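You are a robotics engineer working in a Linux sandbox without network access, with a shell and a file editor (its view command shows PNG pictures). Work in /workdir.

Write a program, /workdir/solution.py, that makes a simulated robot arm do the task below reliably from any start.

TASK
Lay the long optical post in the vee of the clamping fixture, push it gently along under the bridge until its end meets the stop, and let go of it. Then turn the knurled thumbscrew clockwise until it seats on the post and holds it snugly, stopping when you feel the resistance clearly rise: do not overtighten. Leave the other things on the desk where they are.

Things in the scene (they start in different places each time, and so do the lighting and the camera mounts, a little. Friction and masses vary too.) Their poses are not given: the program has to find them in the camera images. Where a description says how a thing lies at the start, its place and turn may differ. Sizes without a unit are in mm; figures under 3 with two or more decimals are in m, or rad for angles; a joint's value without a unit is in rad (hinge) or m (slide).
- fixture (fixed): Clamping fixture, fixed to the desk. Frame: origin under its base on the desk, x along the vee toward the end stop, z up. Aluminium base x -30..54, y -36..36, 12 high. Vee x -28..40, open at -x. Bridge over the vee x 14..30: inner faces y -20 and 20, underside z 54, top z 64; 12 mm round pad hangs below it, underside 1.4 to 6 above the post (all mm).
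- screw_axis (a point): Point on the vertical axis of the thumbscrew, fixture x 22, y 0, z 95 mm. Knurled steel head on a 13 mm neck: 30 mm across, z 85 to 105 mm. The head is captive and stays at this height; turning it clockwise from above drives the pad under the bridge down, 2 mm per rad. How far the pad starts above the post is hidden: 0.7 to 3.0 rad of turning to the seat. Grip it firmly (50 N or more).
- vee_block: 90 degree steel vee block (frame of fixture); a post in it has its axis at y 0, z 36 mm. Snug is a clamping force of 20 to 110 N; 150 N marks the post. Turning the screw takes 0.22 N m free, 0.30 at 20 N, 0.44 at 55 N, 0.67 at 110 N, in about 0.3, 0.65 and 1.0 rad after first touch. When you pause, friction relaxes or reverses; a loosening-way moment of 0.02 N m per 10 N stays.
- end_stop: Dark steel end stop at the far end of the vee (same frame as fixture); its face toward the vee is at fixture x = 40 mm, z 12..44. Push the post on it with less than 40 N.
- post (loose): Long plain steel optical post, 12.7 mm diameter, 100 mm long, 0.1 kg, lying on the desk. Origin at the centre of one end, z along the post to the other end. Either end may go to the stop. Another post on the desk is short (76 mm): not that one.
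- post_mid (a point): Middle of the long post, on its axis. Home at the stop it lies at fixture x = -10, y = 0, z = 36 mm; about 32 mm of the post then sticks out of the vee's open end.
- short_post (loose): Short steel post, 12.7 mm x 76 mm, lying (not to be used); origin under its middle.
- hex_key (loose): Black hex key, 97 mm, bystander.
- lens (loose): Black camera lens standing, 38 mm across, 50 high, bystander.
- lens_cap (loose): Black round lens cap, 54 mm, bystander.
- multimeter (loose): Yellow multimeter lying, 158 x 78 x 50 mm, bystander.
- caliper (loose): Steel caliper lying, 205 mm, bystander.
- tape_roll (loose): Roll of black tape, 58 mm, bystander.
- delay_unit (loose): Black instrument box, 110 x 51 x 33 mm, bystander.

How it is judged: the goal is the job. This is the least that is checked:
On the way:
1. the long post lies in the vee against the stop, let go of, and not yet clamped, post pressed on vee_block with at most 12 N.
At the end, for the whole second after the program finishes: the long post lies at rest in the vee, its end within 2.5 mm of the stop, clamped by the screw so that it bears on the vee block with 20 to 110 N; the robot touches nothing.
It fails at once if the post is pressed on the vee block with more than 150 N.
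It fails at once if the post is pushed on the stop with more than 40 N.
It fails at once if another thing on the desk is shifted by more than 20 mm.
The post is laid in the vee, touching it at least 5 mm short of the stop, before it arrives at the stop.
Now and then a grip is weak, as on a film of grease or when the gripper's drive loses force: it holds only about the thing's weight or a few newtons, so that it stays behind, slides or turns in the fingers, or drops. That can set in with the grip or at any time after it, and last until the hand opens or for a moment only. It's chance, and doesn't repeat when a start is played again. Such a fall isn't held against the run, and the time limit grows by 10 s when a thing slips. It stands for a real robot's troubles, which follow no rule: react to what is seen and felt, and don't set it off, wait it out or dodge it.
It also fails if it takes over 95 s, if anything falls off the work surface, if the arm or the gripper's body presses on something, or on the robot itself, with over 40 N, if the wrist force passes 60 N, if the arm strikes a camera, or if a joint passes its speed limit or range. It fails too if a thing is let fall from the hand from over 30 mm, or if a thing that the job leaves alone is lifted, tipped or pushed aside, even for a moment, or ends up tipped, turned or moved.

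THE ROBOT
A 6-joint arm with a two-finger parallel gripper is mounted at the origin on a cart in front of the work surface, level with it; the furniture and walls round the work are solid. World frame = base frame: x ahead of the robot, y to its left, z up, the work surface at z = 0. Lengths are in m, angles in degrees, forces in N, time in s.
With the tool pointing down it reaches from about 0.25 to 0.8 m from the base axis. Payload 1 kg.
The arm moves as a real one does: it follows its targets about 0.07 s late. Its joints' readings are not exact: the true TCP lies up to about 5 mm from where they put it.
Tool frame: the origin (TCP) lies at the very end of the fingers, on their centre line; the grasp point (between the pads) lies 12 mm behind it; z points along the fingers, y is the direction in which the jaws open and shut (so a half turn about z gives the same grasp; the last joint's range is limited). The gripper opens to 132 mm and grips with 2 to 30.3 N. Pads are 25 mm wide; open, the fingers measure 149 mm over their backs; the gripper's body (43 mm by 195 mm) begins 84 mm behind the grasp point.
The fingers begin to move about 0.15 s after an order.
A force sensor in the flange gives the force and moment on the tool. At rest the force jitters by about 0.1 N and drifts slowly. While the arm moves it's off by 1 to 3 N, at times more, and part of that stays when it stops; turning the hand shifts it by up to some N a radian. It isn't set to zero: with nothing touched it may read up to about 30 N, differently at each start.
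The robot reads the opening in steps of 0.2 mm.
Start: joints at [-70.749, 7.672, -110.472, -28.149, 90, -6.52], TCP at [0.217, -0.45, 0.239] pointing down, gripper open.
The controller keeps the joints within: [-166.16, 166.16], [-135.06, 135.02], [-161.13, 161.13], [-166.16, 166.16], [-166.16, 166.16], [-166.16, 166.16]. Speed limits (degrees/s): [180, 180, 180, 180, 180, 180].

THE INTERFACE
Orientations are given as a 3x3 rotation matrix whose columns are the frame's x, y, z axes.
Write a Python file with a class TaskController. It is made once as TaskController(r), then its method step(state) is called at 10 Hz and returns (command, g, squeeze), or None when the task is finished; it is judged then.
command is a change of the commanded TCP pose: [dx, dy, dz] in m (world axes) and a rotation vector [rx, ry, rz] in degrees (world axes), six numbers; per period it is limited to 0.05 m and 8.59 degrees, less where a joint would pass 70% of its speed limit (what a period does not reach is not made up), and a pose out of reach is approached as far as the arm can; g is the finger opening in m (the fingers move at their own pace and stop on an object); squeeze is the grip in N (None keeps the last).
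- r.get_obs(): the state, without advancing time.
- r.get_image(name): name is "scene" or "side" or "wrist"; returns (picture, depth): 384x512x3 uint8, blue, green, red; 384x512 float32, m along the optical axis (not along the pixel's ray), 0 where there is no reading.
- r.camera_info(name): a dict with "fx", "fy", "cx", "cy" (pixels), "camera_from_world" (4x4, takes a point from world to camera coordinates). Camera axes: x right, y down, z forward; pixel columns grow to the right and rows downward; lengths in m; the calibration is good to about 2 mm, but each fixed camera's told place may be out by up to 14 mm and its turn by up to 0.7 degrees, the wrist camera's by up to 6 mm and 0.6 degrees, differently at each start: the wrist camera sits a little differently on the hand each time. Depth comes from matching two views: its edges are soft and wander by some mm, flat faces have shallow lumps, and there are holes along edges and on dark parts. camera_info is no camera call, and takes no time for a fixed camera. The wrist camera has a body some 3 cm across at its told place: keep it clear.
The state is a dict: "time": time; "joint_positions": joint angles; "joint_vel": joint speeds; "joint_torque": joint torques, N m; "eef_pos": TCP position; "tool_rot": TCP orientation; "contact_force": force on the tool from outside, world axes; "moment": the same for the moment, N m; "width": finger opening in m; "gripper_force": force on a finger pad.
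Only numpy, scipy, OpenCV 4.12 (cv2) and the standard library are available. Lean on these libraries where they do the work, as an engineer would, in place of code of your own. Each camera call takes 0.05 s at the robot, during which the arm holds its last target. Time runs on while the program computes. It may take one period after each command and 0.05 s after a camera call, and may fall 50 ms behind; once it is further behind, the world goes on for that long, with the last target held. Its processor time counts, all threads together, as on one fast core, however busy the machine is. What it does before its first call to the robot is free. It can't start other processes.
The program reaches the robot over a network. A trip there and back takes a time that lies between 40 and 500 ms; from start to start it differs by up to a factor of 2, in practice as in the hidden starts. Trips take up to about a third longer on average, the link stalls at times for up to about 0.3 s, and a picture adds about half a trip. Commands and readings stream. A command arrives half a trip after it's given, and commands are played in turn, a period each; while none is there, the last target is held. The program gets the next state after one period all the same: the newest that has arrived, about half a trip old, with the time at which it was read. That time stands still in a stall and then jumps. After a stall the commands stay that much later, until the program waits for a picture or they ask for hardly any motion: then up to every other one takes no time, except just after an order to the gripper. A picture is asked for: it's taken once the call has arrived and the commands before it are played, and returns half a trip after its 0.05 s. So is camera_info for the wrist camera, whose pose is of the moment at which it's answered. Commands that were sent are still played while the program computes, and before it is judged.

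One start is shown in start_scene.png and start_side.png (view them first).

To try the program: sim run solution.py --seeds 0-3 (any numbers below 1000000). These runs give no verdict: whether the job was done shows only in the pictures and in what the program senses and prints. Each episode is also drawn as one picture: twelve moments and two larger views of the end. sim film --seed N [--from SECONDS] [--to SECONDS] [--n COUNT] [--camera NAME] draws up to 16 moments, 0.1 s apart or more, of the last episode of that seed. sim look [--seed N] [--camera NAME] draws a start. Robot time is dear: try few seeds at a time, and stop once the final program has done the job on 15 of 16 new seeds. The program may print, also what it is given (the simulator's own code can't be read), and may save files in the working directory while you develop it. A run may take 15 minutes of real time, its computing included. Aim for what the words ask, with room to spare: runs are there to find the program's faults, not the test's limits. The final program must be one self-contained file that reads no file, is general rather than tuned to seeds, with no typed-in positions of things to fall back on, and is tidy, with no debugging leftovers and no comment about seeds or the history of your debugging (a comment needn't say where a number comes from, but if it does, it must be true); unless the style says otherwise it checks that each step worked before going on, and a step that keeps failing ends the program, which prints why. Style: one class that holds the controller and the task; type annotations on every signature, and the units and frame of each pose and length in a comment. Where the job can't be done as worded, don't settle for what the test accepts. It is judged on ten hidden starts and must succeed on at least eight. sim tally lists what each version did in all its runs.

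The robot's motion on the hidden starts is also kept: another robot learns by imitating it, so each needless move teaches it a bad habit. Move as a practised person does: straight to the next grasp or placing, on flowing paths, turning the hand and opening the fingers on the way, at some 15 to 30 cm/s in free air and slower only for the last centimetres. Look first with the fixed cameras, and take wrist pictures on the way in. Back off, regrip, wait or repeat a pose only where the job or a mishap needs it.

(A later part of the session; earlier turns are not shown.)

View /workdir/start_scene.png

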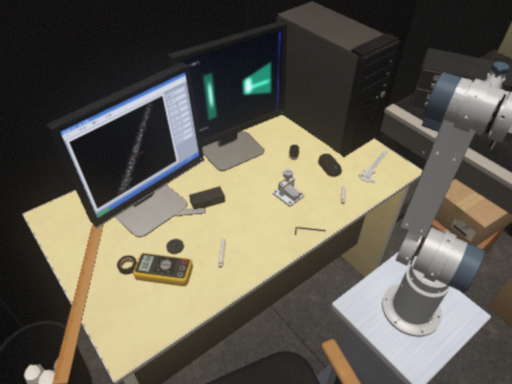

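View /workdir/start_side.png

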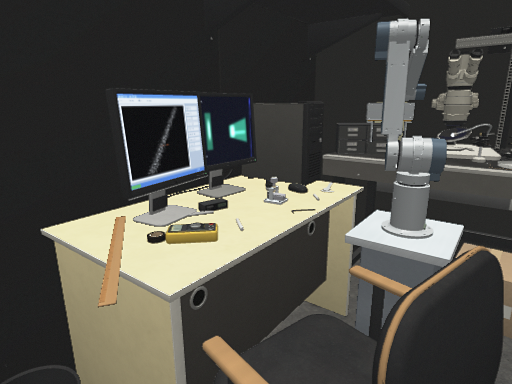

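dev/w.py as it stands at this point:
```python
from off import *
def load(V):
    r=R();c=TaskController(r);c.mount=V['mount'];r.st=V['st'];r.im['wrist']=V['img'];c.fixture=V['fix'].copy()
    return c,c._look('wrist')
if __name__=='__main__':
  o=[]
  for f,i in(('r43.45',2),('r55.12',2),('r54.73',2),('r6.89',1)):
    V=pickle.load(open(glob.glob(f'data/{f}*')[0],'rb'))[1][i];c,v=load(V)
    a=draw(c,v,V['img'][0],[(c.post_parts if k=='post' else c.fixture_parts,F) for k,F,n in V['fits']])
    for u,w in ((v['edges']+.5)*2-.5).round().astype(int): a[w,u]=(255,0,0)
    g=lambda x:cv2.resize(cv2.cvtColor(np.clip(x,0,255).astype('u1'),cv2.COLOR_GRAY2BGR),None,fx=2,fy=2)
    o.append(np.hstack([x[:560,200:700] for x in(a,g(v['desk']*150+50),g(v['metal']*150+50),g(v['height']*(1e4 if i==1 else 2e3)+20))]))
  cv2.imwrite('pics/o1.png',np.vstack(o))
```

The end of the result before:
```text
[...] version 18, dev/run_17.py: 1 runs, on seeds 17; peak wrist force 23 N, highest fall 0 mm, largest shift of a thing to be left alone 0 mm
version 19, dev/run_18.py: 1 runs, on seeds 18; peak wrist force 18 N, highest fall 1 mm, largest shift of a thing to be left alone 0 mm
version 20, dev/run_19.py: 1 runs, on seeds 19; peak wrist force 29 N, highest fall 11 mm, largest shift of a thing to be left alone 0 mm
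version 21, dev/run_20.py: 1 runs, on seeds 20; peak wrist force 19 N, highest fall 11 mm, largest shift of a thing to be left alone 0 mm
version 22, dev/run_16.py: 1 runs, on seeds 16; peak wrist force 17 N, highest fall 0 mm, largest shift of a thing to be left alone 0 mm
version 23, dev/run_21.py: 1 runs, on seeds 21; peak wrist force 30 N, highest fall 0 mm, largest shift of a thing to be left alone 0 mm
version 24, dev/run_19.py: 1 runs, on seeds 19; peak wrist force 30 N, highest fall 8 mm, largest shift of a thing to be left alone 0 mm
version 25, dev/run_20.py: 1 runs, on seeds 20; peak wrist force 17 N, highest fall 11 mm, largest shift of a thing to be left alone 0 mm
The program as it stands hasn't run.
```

```bash
cd /workdir && cat > dev/w8.py <<'E'
from w import *
import os
for f in sorted(glob.glob('data/r*'),key=os.path.getmtime)[14:]:
    log,Vs=pickle.load(open(f,'rb'))
    for V in Vs[:-1]:
        if V['cam']=='wrist' and V['st']['width']>.045:
            c,v=load(V);c._refine_fixture(v)
            pts=v["points"][(v["metal"]>0.3)&(v["height"]>0.025)]
            x,y,z=c._apply(np.linalg.inv(c.fixture),pts).T
            m=(abs(y)<.003)&(x>-.09)&(x<-.005)
            cr=m&(abs(z-.04235)<.0025)
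            h=np.histogram(x[cr],10,(-.056,-.006))[0]
            zz=[round(float(np.median(z[m&(x>a)&(x<a+.01)]))*1000,1) if (m&(x>a)&(x<a+.01)).any() else None for a in(-.056,-.046,-.036,-.026,-.016)]
            p=c._post_in_vee(v)
            tcp=c._apply(np.linalg.inv(c.fixture),V['st']['eef_pos'])
            print(f[5:11],h,zz,None if p is None else round(float(c._nose_in_vee(p))*1000,1),(tcp*1000).round())
E
python3 dev/w8.py
```

```bash
cd /workdir && python3 dev/off.py 2>&1 | tail -32; cat dev/tail.py
```

```text
r28.21 [68 64 64 54 63 55 64 64 60 63] [41.9, 41.5, 41.6, 41.6, 41.9] 40.3 [ 20.  -1. 121.]
r24.42 [57 49 56 56 57 52 59 58 51 57] [41.9, 42.0, 41.8, 41.9, 41.5] 39.9 [ 20.  -0. 121.]
r24.47 [55 49 58 48 61 57 56 63 58 56] [42.1, 41.6, 42.1, 42.1, 41.9] 39.7 [ 21.  -0. 122.]
r25.13 [51 45 53 60 50 51 58 55 53 57] [42.0, 42.1, 41.8, 41.7, 41.7] 39.7 [ 20.  -0. 121.]
r25.89 [69 65 64 61 60 60 65 63 58 61] [41.8, 41.5, 41.5, 41.8, 41.6] 40.3 [ 21.  -1. 121.]
r25.41 [ 0  0  0 21 54 58 55 51 51 42] [48.5, 42.7, 42.0, 41.8, 42.0] None [ 21.  -0. 122.]
r27.49 [53 43 57 45 55 58 54 60 55 62] [41.9, 41.6, 41.9, 41.5, 41.8] 39.9 [ 20.  -0. 121.]
r25.28 [54 50 55 49 47 56 56 58 57 54] [41.7, 41.6, 41.9, 41.9, 42.0] 40.0 [-16.   0. 124.]
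r30.92 [55 47 58 51 53 52 55 56 48 54] [41.8, 41.5, 41.5, 41.5, 41.5] 40.5 [-16.  -1. 124.]
r33.69 [0 0 0 0 0 0 0 0 0 0] [181.9, 184.3, 26.3, 28.3, 28.7] None [-16.  -1. 124.]
r33.69 [0 0 0 0 0 0 0 0 0 0] [180.3, 186.1, 26.0, 28.6, 28.9] None [-15.  -1. 124.]
r33.69 [47 39 48 50 53 48 51 57 56 55] [42.1, 41.9, 41.5, 42.0, 42.0] 40.1 [-16.  -0. 124.]
r22.87 [63 54 63 56 54 51 58 58 58 58] [42.1, 41.7, 42.2, 41.8, 41.9] 39.9 [-16.  -0. 124.]
r29.23 [56 47 61 54 54 60 62 61 56 57] [41.8, 41.7, 42.1, 41.9, 41.6] 40.4 [-15.  -1. 125.]
r30.61 [56 43 53 57 48 50 56 57 56 55] [42.0, 41.8, 41.6, 41.7, 41.6] 40.4 [-16.  -1. 124.]
r34.33 [32 37 42 52 51 51 56 55 52 58] [40.3, 41.0, 41.5, 42.2, 42.8] 21.0 [-15.  -1. 125.]
r34.33 [57 56 55 53 54 54 56 53 60 56] [41.7, 41.8, 41.8, 41.8, 41.7] 27.0 [-17.  -1. 124.]
r34.33 [54 53 49 56 55 53 57 53 61 60] [41.7, 41.8, 41.9, 41.9, 41.7] 39.9 [-16.   1. 124.]
r31.32 [57 61 56 56 54 59 62 60 57 59] [41.8, 41.9, 41.7, 41.9, 41.7] 30.4 [-16.  -0. 123.]
r31.32 [52 58 59 56 58 56 62 62 57 57] [42.0, 42.1, 41.7, 42.0, 41.6] 40.0 [-15.   0. 125.]
r31.24 [53 46 57 52 55 54 59 62 53 50] [42.2, 42.0, 41.6, 41.7, 41.6] 39.8 [-16.  -0. 123.]
r23.54 [58 50 62 60 57 57 62 56 57 57] [41.6, 41.7, 41.6, 41.6, 41.6] 40.6 [-15.  -1. 124.]
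r31.27 [51 40 54 62 51 54 56 60 60 57] [42.1, 42.2, 41.9, 42.1, 42.3] 39.7 [-16.   0. 124.]
r21.74 [ 0  0  0  2 35 49 32  0  0  0] [34.2, 37.6, 41.2, 31.2, 28.4] None [-16.  -1. 126.]
r20.73 [ 0  0  0  3 41  5  0  0  0  0] [35.5, 38.3, 40.0, 29.1, 28.6] None [-16.  -0. 124.]
r31.23 [56 46 58 56 53 46 61 58 50 51] [41.8, 41.8, 41.9, 41.7, 41.6] 39.9 [-16.  -1. 123.]
r23.96 [52 52 56 56 52 54 57 60 57 60] [41.6, 41.7, 41.8, 41.9, 41.8] 40.0 [-17.  -1. 124.]
r33.34 [ 0  0  0  4 37 50 48  0  0  0] [34.7, 37.9, 41.0, 33.2, 28.6] None [-16.  -1. 126.]
r33.34 [ 0  0  0  2 35 52 42  0  0  0] [34.4, 37.2, 41.4, 33.0, 28.6] None [-16.  -1. 124.]
r33.34 [53 54 50 58 51 55 54 56 55 58] [41.9, 41.7, 41.9, 41.8, 41.6] 40.4 [-17.  -0. 125.]
r31.98 [ 0  0  0  5 36  6  0  0  0  0] [35.4, 38.0, 39.8, 28.7, 28.9] None [-16.  -0. 124.]
r31.98 [ 0  0  0  3 38  6  0  0  0  0] [35.5, 38.0, 39.8, 28.7, 28.7] None [-15.  -0. 123.]
r31.98 [55 49 60 53 57 55 55 54 56 55] [42.0, 42.1, 41.8, 42.1, 42.1] 39.9 [-16.   1. 124.]
```

```text
0 [0.4499 0.0546 0.009  0.0609] 1 [ 0.3908  0.3253  0.0136 -0.9441] [0.03 0.45 0.02] [  84. -151.] side [ 0.001  -0.0095  0.0235] []
1 [ 0.4954  0.1295 -0.0048  0.311 ] 1 [0.3998 0.3417 0.0025 0.259 ] [0.13 0.46 0.01] [  92. -143.] side [-0.0106 -0.0102  0.0049] []
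2 [ 0.5567 -0.0845 -0.0128 -0.3501] 1 [ 0.568   0.388  -0.0022 -1.7169] [0.11 0.52 0.01] [  68. -167.] side None []
3 [ 0.6451  0.0778 -0.0075 -0.2915] 1 [ 0.3632  0.1475 -0.0015  0.728 ] [0.09 0.54 0.01] [  83. -152.] side None []
4 [ 0.5127 -0.0243 -0.002  -0.1979] 1 [0.5045 0.277  0.0048 0.2805] [0.09 0.52 0.01] [  74. -161.] side None []
5 [0.5365 0.1427 0.0041 0.2873] 1 [0.4444 0.3452 0.0096 0.0231] [0.09 0.57 0.01] [  92. -143.] side None []
6 [ 0.4645  0.1417  0.0134 -0.3403] 1 [ 0.5416  0.2915  0.0206 -1.8002] [0.14 0.61 0.02] [  92. -143.] side [-0.0147 -0.0089 -0.0167] []
7 [ 0.6487  0.0394  0.0057 -0.2908] 1 [ 0.4473  0.2055  0.0126 -0.264 ] [0.14 0.61 0.02] [  80. -155.] side None []
8 [0.513  0.1365 0.0014 0.1982] 1 [ 0.5553  0.0015  0.0068 -1.9662] [0.16 0.46 0.02] [  92. -143.] side None []
9 [ 0.532  -0.0475  0.0039 -0.2503] 1 [ 0.547   0.3308  0.0127 -1.7519] [0.15 0.36 0.01] [  71. -164.] side None []
10 [ 0.6185  0.0266 -0.0009  0.305 ] 1 [ 0.5189  0.3668  0.0045 -1.1124] [0.1  0.61 0.01] [  80. -155.] side None []
11 [0.6398 0.0486 0.012  0.2578] 1 [ 0.5204  0.3691  0.015  -1.4375] [0.11 0.72 0.01] [  82. -153.] side None []
12 [ 0.6188 -0.0306  0.0017 -0.1785] 1 [ 0.5009  0.3302  0.0069 -0.1061] [0.14 0.58 0.02] [  74. -161.] side None [np.float64(0.004)]
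13 [ 0.6261  0.0186  0.0068 -0.2249] 1 [0.4385 0.3032 0.01   0.8026] [0.13 0.45 0.02] [  78. -157.] side None []
14 [ 0.5885  0.0822 -0.0036  0.2444] 1 [0.5287 0.2263 0.0035 1.1071] [0.11 0.45 0.01] [  85. -150.] side [ 0.0086 -0.0105  0.0448] []
15 [ 0.5352  0.0404 -0.0116  0.0508] 1 [ 0.4271 -0.0834 -0.0063 -0.2296] [0.09 0.57 0.01] [  81. -154.] side None []
16 [ 0.4822  0.1002 -0.0121 -0.109 ] 1 [ 0.4396  0.3191 -0.0041  0.9514] [0.13 0.54 0.01] [  88. -147.] side None []
17 [ 0.5572  0.0007 -0.0071  0.1123] 1 [ 0.5081  0.343   0.0001 -0.3653] [0.08 0.53 0.01] [  77. -158.] side [0.0038 0.0087 0.0072] []
18 [ 0.6381  0.0901  0.0024 -0.1947] 1 [ 0.4685 -0.0505  0.0086 -0.3019] [0.14 0.75 0.02] [  84. -151.] side [-0.0105 -0.0176 -0.0752] []
19 [ 0.5939 -0.0224 -0.0019  0.3242] 1 [ 0.4926  0.2873  0.0045 -0.4279] [0.14 0.58 0.02] [  75. -159.] side None []
20 [ 0.5963 -0.0769  0.0107  0.3391] 1 [0.5655 0.2833 0.0155 0.8137] [0.11 0.53 0.01] [  71. -164.] side None []
21 [ 0.4494 -0.0857  0.0026  0.0709] 1 [ 0.5277  0.2445  0.0118 -0.8904] [0.12 0.52 0.02] [  67. -168.] side None []
22 [ 0.6017  0.0938 -0.0102  0.0978] 1 [ 0.4739 -0.1182 -0.0032  0.8888] [0.08 0.58 0.01] [  86. -149.] side None []
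23 [ 0.5849 -0.0049  0.0021 -0.2757] 1 [ 0.5334  0.3651  0.0094 -1.1721] [0.13 0.65 0.01] [  76. -159.] side [ 0.0185 -0.0027 -0.0231] []
24 [0.672  0.0609 0.0001 0.0065] 1 [ 0.3946  0.2978  0.0044 -0.6146] [0.1  0.63 0.02] [  82. -153.] side None []
25 [ 0.6002 -0.1479 -0.0056 -0.1227] 1 [ 0.4119  0.3589  0.0001 -1.6158] [0.14 0.47 0.01] [  63. -172.] side None [np.float64(0.016)]
26 [ 0.6191 -0.039  -0.0086 -0.1842] 1 [ 0.4468  0.3296 -0.0012 -0.5307] [0.13 0.59 0.02] [  73. -162.] side None []
27 [ 0.5493  0.1669 -0.0093  0.1618] 1 [ 0.4133  0.2994 -0.004  -0.1161] [0.17 0.53 0.02] [  94. -141.] side None [np.float64(0.025)]


# ---- development wrapper: logging only
import pickle as _pk, time as _tm, sys as _sys
np.set_printoptions(suppress=True,linewidth=200)
_Base = TaskController
class TaskController(_Base):
    def __init__(s, r):
        s.log=[]; s.views=[]; s.ev=[]
        get=r.get_image
        class P:
            get_obs=staticmethod(r.get_obs); camera_info=staticmethod(r.camera_info)
            @staticmethod
            def get_image(n):
                s.last=get(n); return s.last
        super().__init__(P)
    def _look(s, cam, calibrate=False):
        v=super()._look(cam, calibrate)
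        s.views.append(dict(cam=cam,img=s.last,st=s.state,from_world=v['from_world'],mount=s.mount,told=s.told_mount,fix=s.fixture.copy(),plane=v['plane'],fits=[]))
        return v
    def _fit(s,view,parts,frame,free):
        f,n=super()._fit(view,parts,frame,free)
        kind='fix' if parts is s.fixture_parts else 'post' if parts is s.post_parts else 'hand'
        if kind=='hand': print('mount',((np.linalg.inv(view['hand'])@f)[:3,3]*1000).round(1),n)
        else:
            s.views[-1]['fits'].append((kind,f.copy(),n))
            print(f"{s.state['time']:.1f}",kind,(s._pose_of(f)*[1000,1000,1000,57.3,57.3]).round(1),n)
        return f,n
    def _post_in_hand(s,v):
        h=super()._post_in_hand(v)
        print('held',None if h is None else (s._pose_of(h)*[1000,1000,1000,57.3,57.3]).round(1)); return h
    def _post_in_vee(s,v):
        h=super()._post_in_vee(v)
        print('nose',None if h is None else round(1000*s._nose_in_vee(h),1)); return h
    def slot(s,V):
        g=np.linspace(-.012,.012,97);X,Y=np.meshgrid(g,g);P=np.stack([X+.022,Y,X*0+.105],-1)
        uv=s._project(dict(from_world=V['from_world'],focal=np.array([s.wrist_info['fx']]*2),centre=np.array([s.wrist_info['cx'],s.wrist_info['cy']])),s._apply(V['fix2'],P)).astype('f')
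        im=cv2.remap(V['img'][0][...,1],uv[...,0],uv[...,1],1).astype('f');m=(im<.7*np.median(im))&(np.hypot(X,Y)<.012)
        w,v=np.linalg.eigh(np.cov(X[m],Y[m]));return np.arctan2(v[1,1],v[0,1])
    def report(s):
        try:
            T=[l for l in s.log if l['names'][-1:]==['_turn_screw']]
            P=[l for l in s.log if '_push_home' in l['names'] or l['names']==['_let_go_and_look','_open_fingers']]
            print('push: peak',round(max(-l['w'][0] for l in P),1),'side',round(max(abs(l['w'][1]) for l in P),1),'down',round(max(l['w'][2] for l in P),1))
            if not T: return
            a=s.views[-1];a['fix2']=s.fixture.copy()
            s.robot.get_image('wrist');v=s._look('wrist');s._refine_fixture(v);b=s.views[-1];b['fix2']=s.fixture.copy();s._post_in_vee(v)
            hand=T[0]['pose'][3]+.03-T[-1]['pose'][3];d=s.slot(a)-s.slot(b);slip=(hand-d+.5)%np.pi-.5
            yaw=np.unwrap([s._pose_of(l['hand'])[3] for l in T]);ang=yaw[0]-yaw;tq=np.array([l['w'][5] for l in T])
            ys,of=np.array(s.idle_torques).T;wv=np.linalg.lstsq(np.c_[np.cos(ys),np.sin(ys),ys*0+1],of,rcond=None)[0];tq=np.array([l['raw'][5] for l in T])-np.c_[np.cos(yaw),np.sin(yaw),yaw*0+1]@wv
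            L=s.log[-1];ye=s._pose_of(L['hand'])[3];print('wave',wv.round(3),'end err',round(np.mean([l['raw'][5] for l in s.log[-5:]])-wv@[np.cos(ye),np.sin(ye),1],3))
            A=np.zeros((2*len(T),4));A[::2,0]=A[1::2,1]=1;A[::2,2]=A[1::2,3]=np.cos(yaw);A[1::2,2]=np.sin(yaw);A[::2,3]=-np.sin(yaw)
            c=np.linalg.lstsq(A,np.array([l['hand'][:2,3] for l in T]).ravel(),rcond=None)[0]
            print('hand',round(hand,2),'slip',round(slip,2),'ecc',(c[2:]*1000).round(1),'gripF',T[0]['w'][:3].round(),'maxF',round(max(np.linalg.norm(l['w'][:3]) for l in T)))
            print('tq back from end',np.interp(hand-np.r_[2.5,2,1.5,1.2,1,.9,.8,.7,.6,.5,.4,.3,.2,.1],ang,tq).round(2),'free',np.median(s.free_torques).round(2))
        except Exception as x: print('report failed',repr(x))
    def hook(s,out,names): return out
    def step(s,st):
        out=super().step(st)
        g=s.steps;names=[]
        while g is not None and hasattr(g,'gi_code'): names.append(g.gi_code.co_name); g=g.gi_yieldfrom
        out=s.hook(out,names)
        s.log.append(dict(t=st['time'],pose=s.pose.copy(),hand=s._hand(),w=s._wrench(),raw=s._wrench()+s.tare,width=st['width'],gf=st['gripper_force'],names=names[1:],fix=s.fixture.copy(),q=st['joint_positions']))
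        if out is None: s.report()
        if out is None: _pk.dump((s.log,s.views),open(f"/workdir/data/r{st['time']:.2f}_{_tm.time():.0f}.pkl",'wb')); print(f"log r{st['time']:.2f}")
        return out
```

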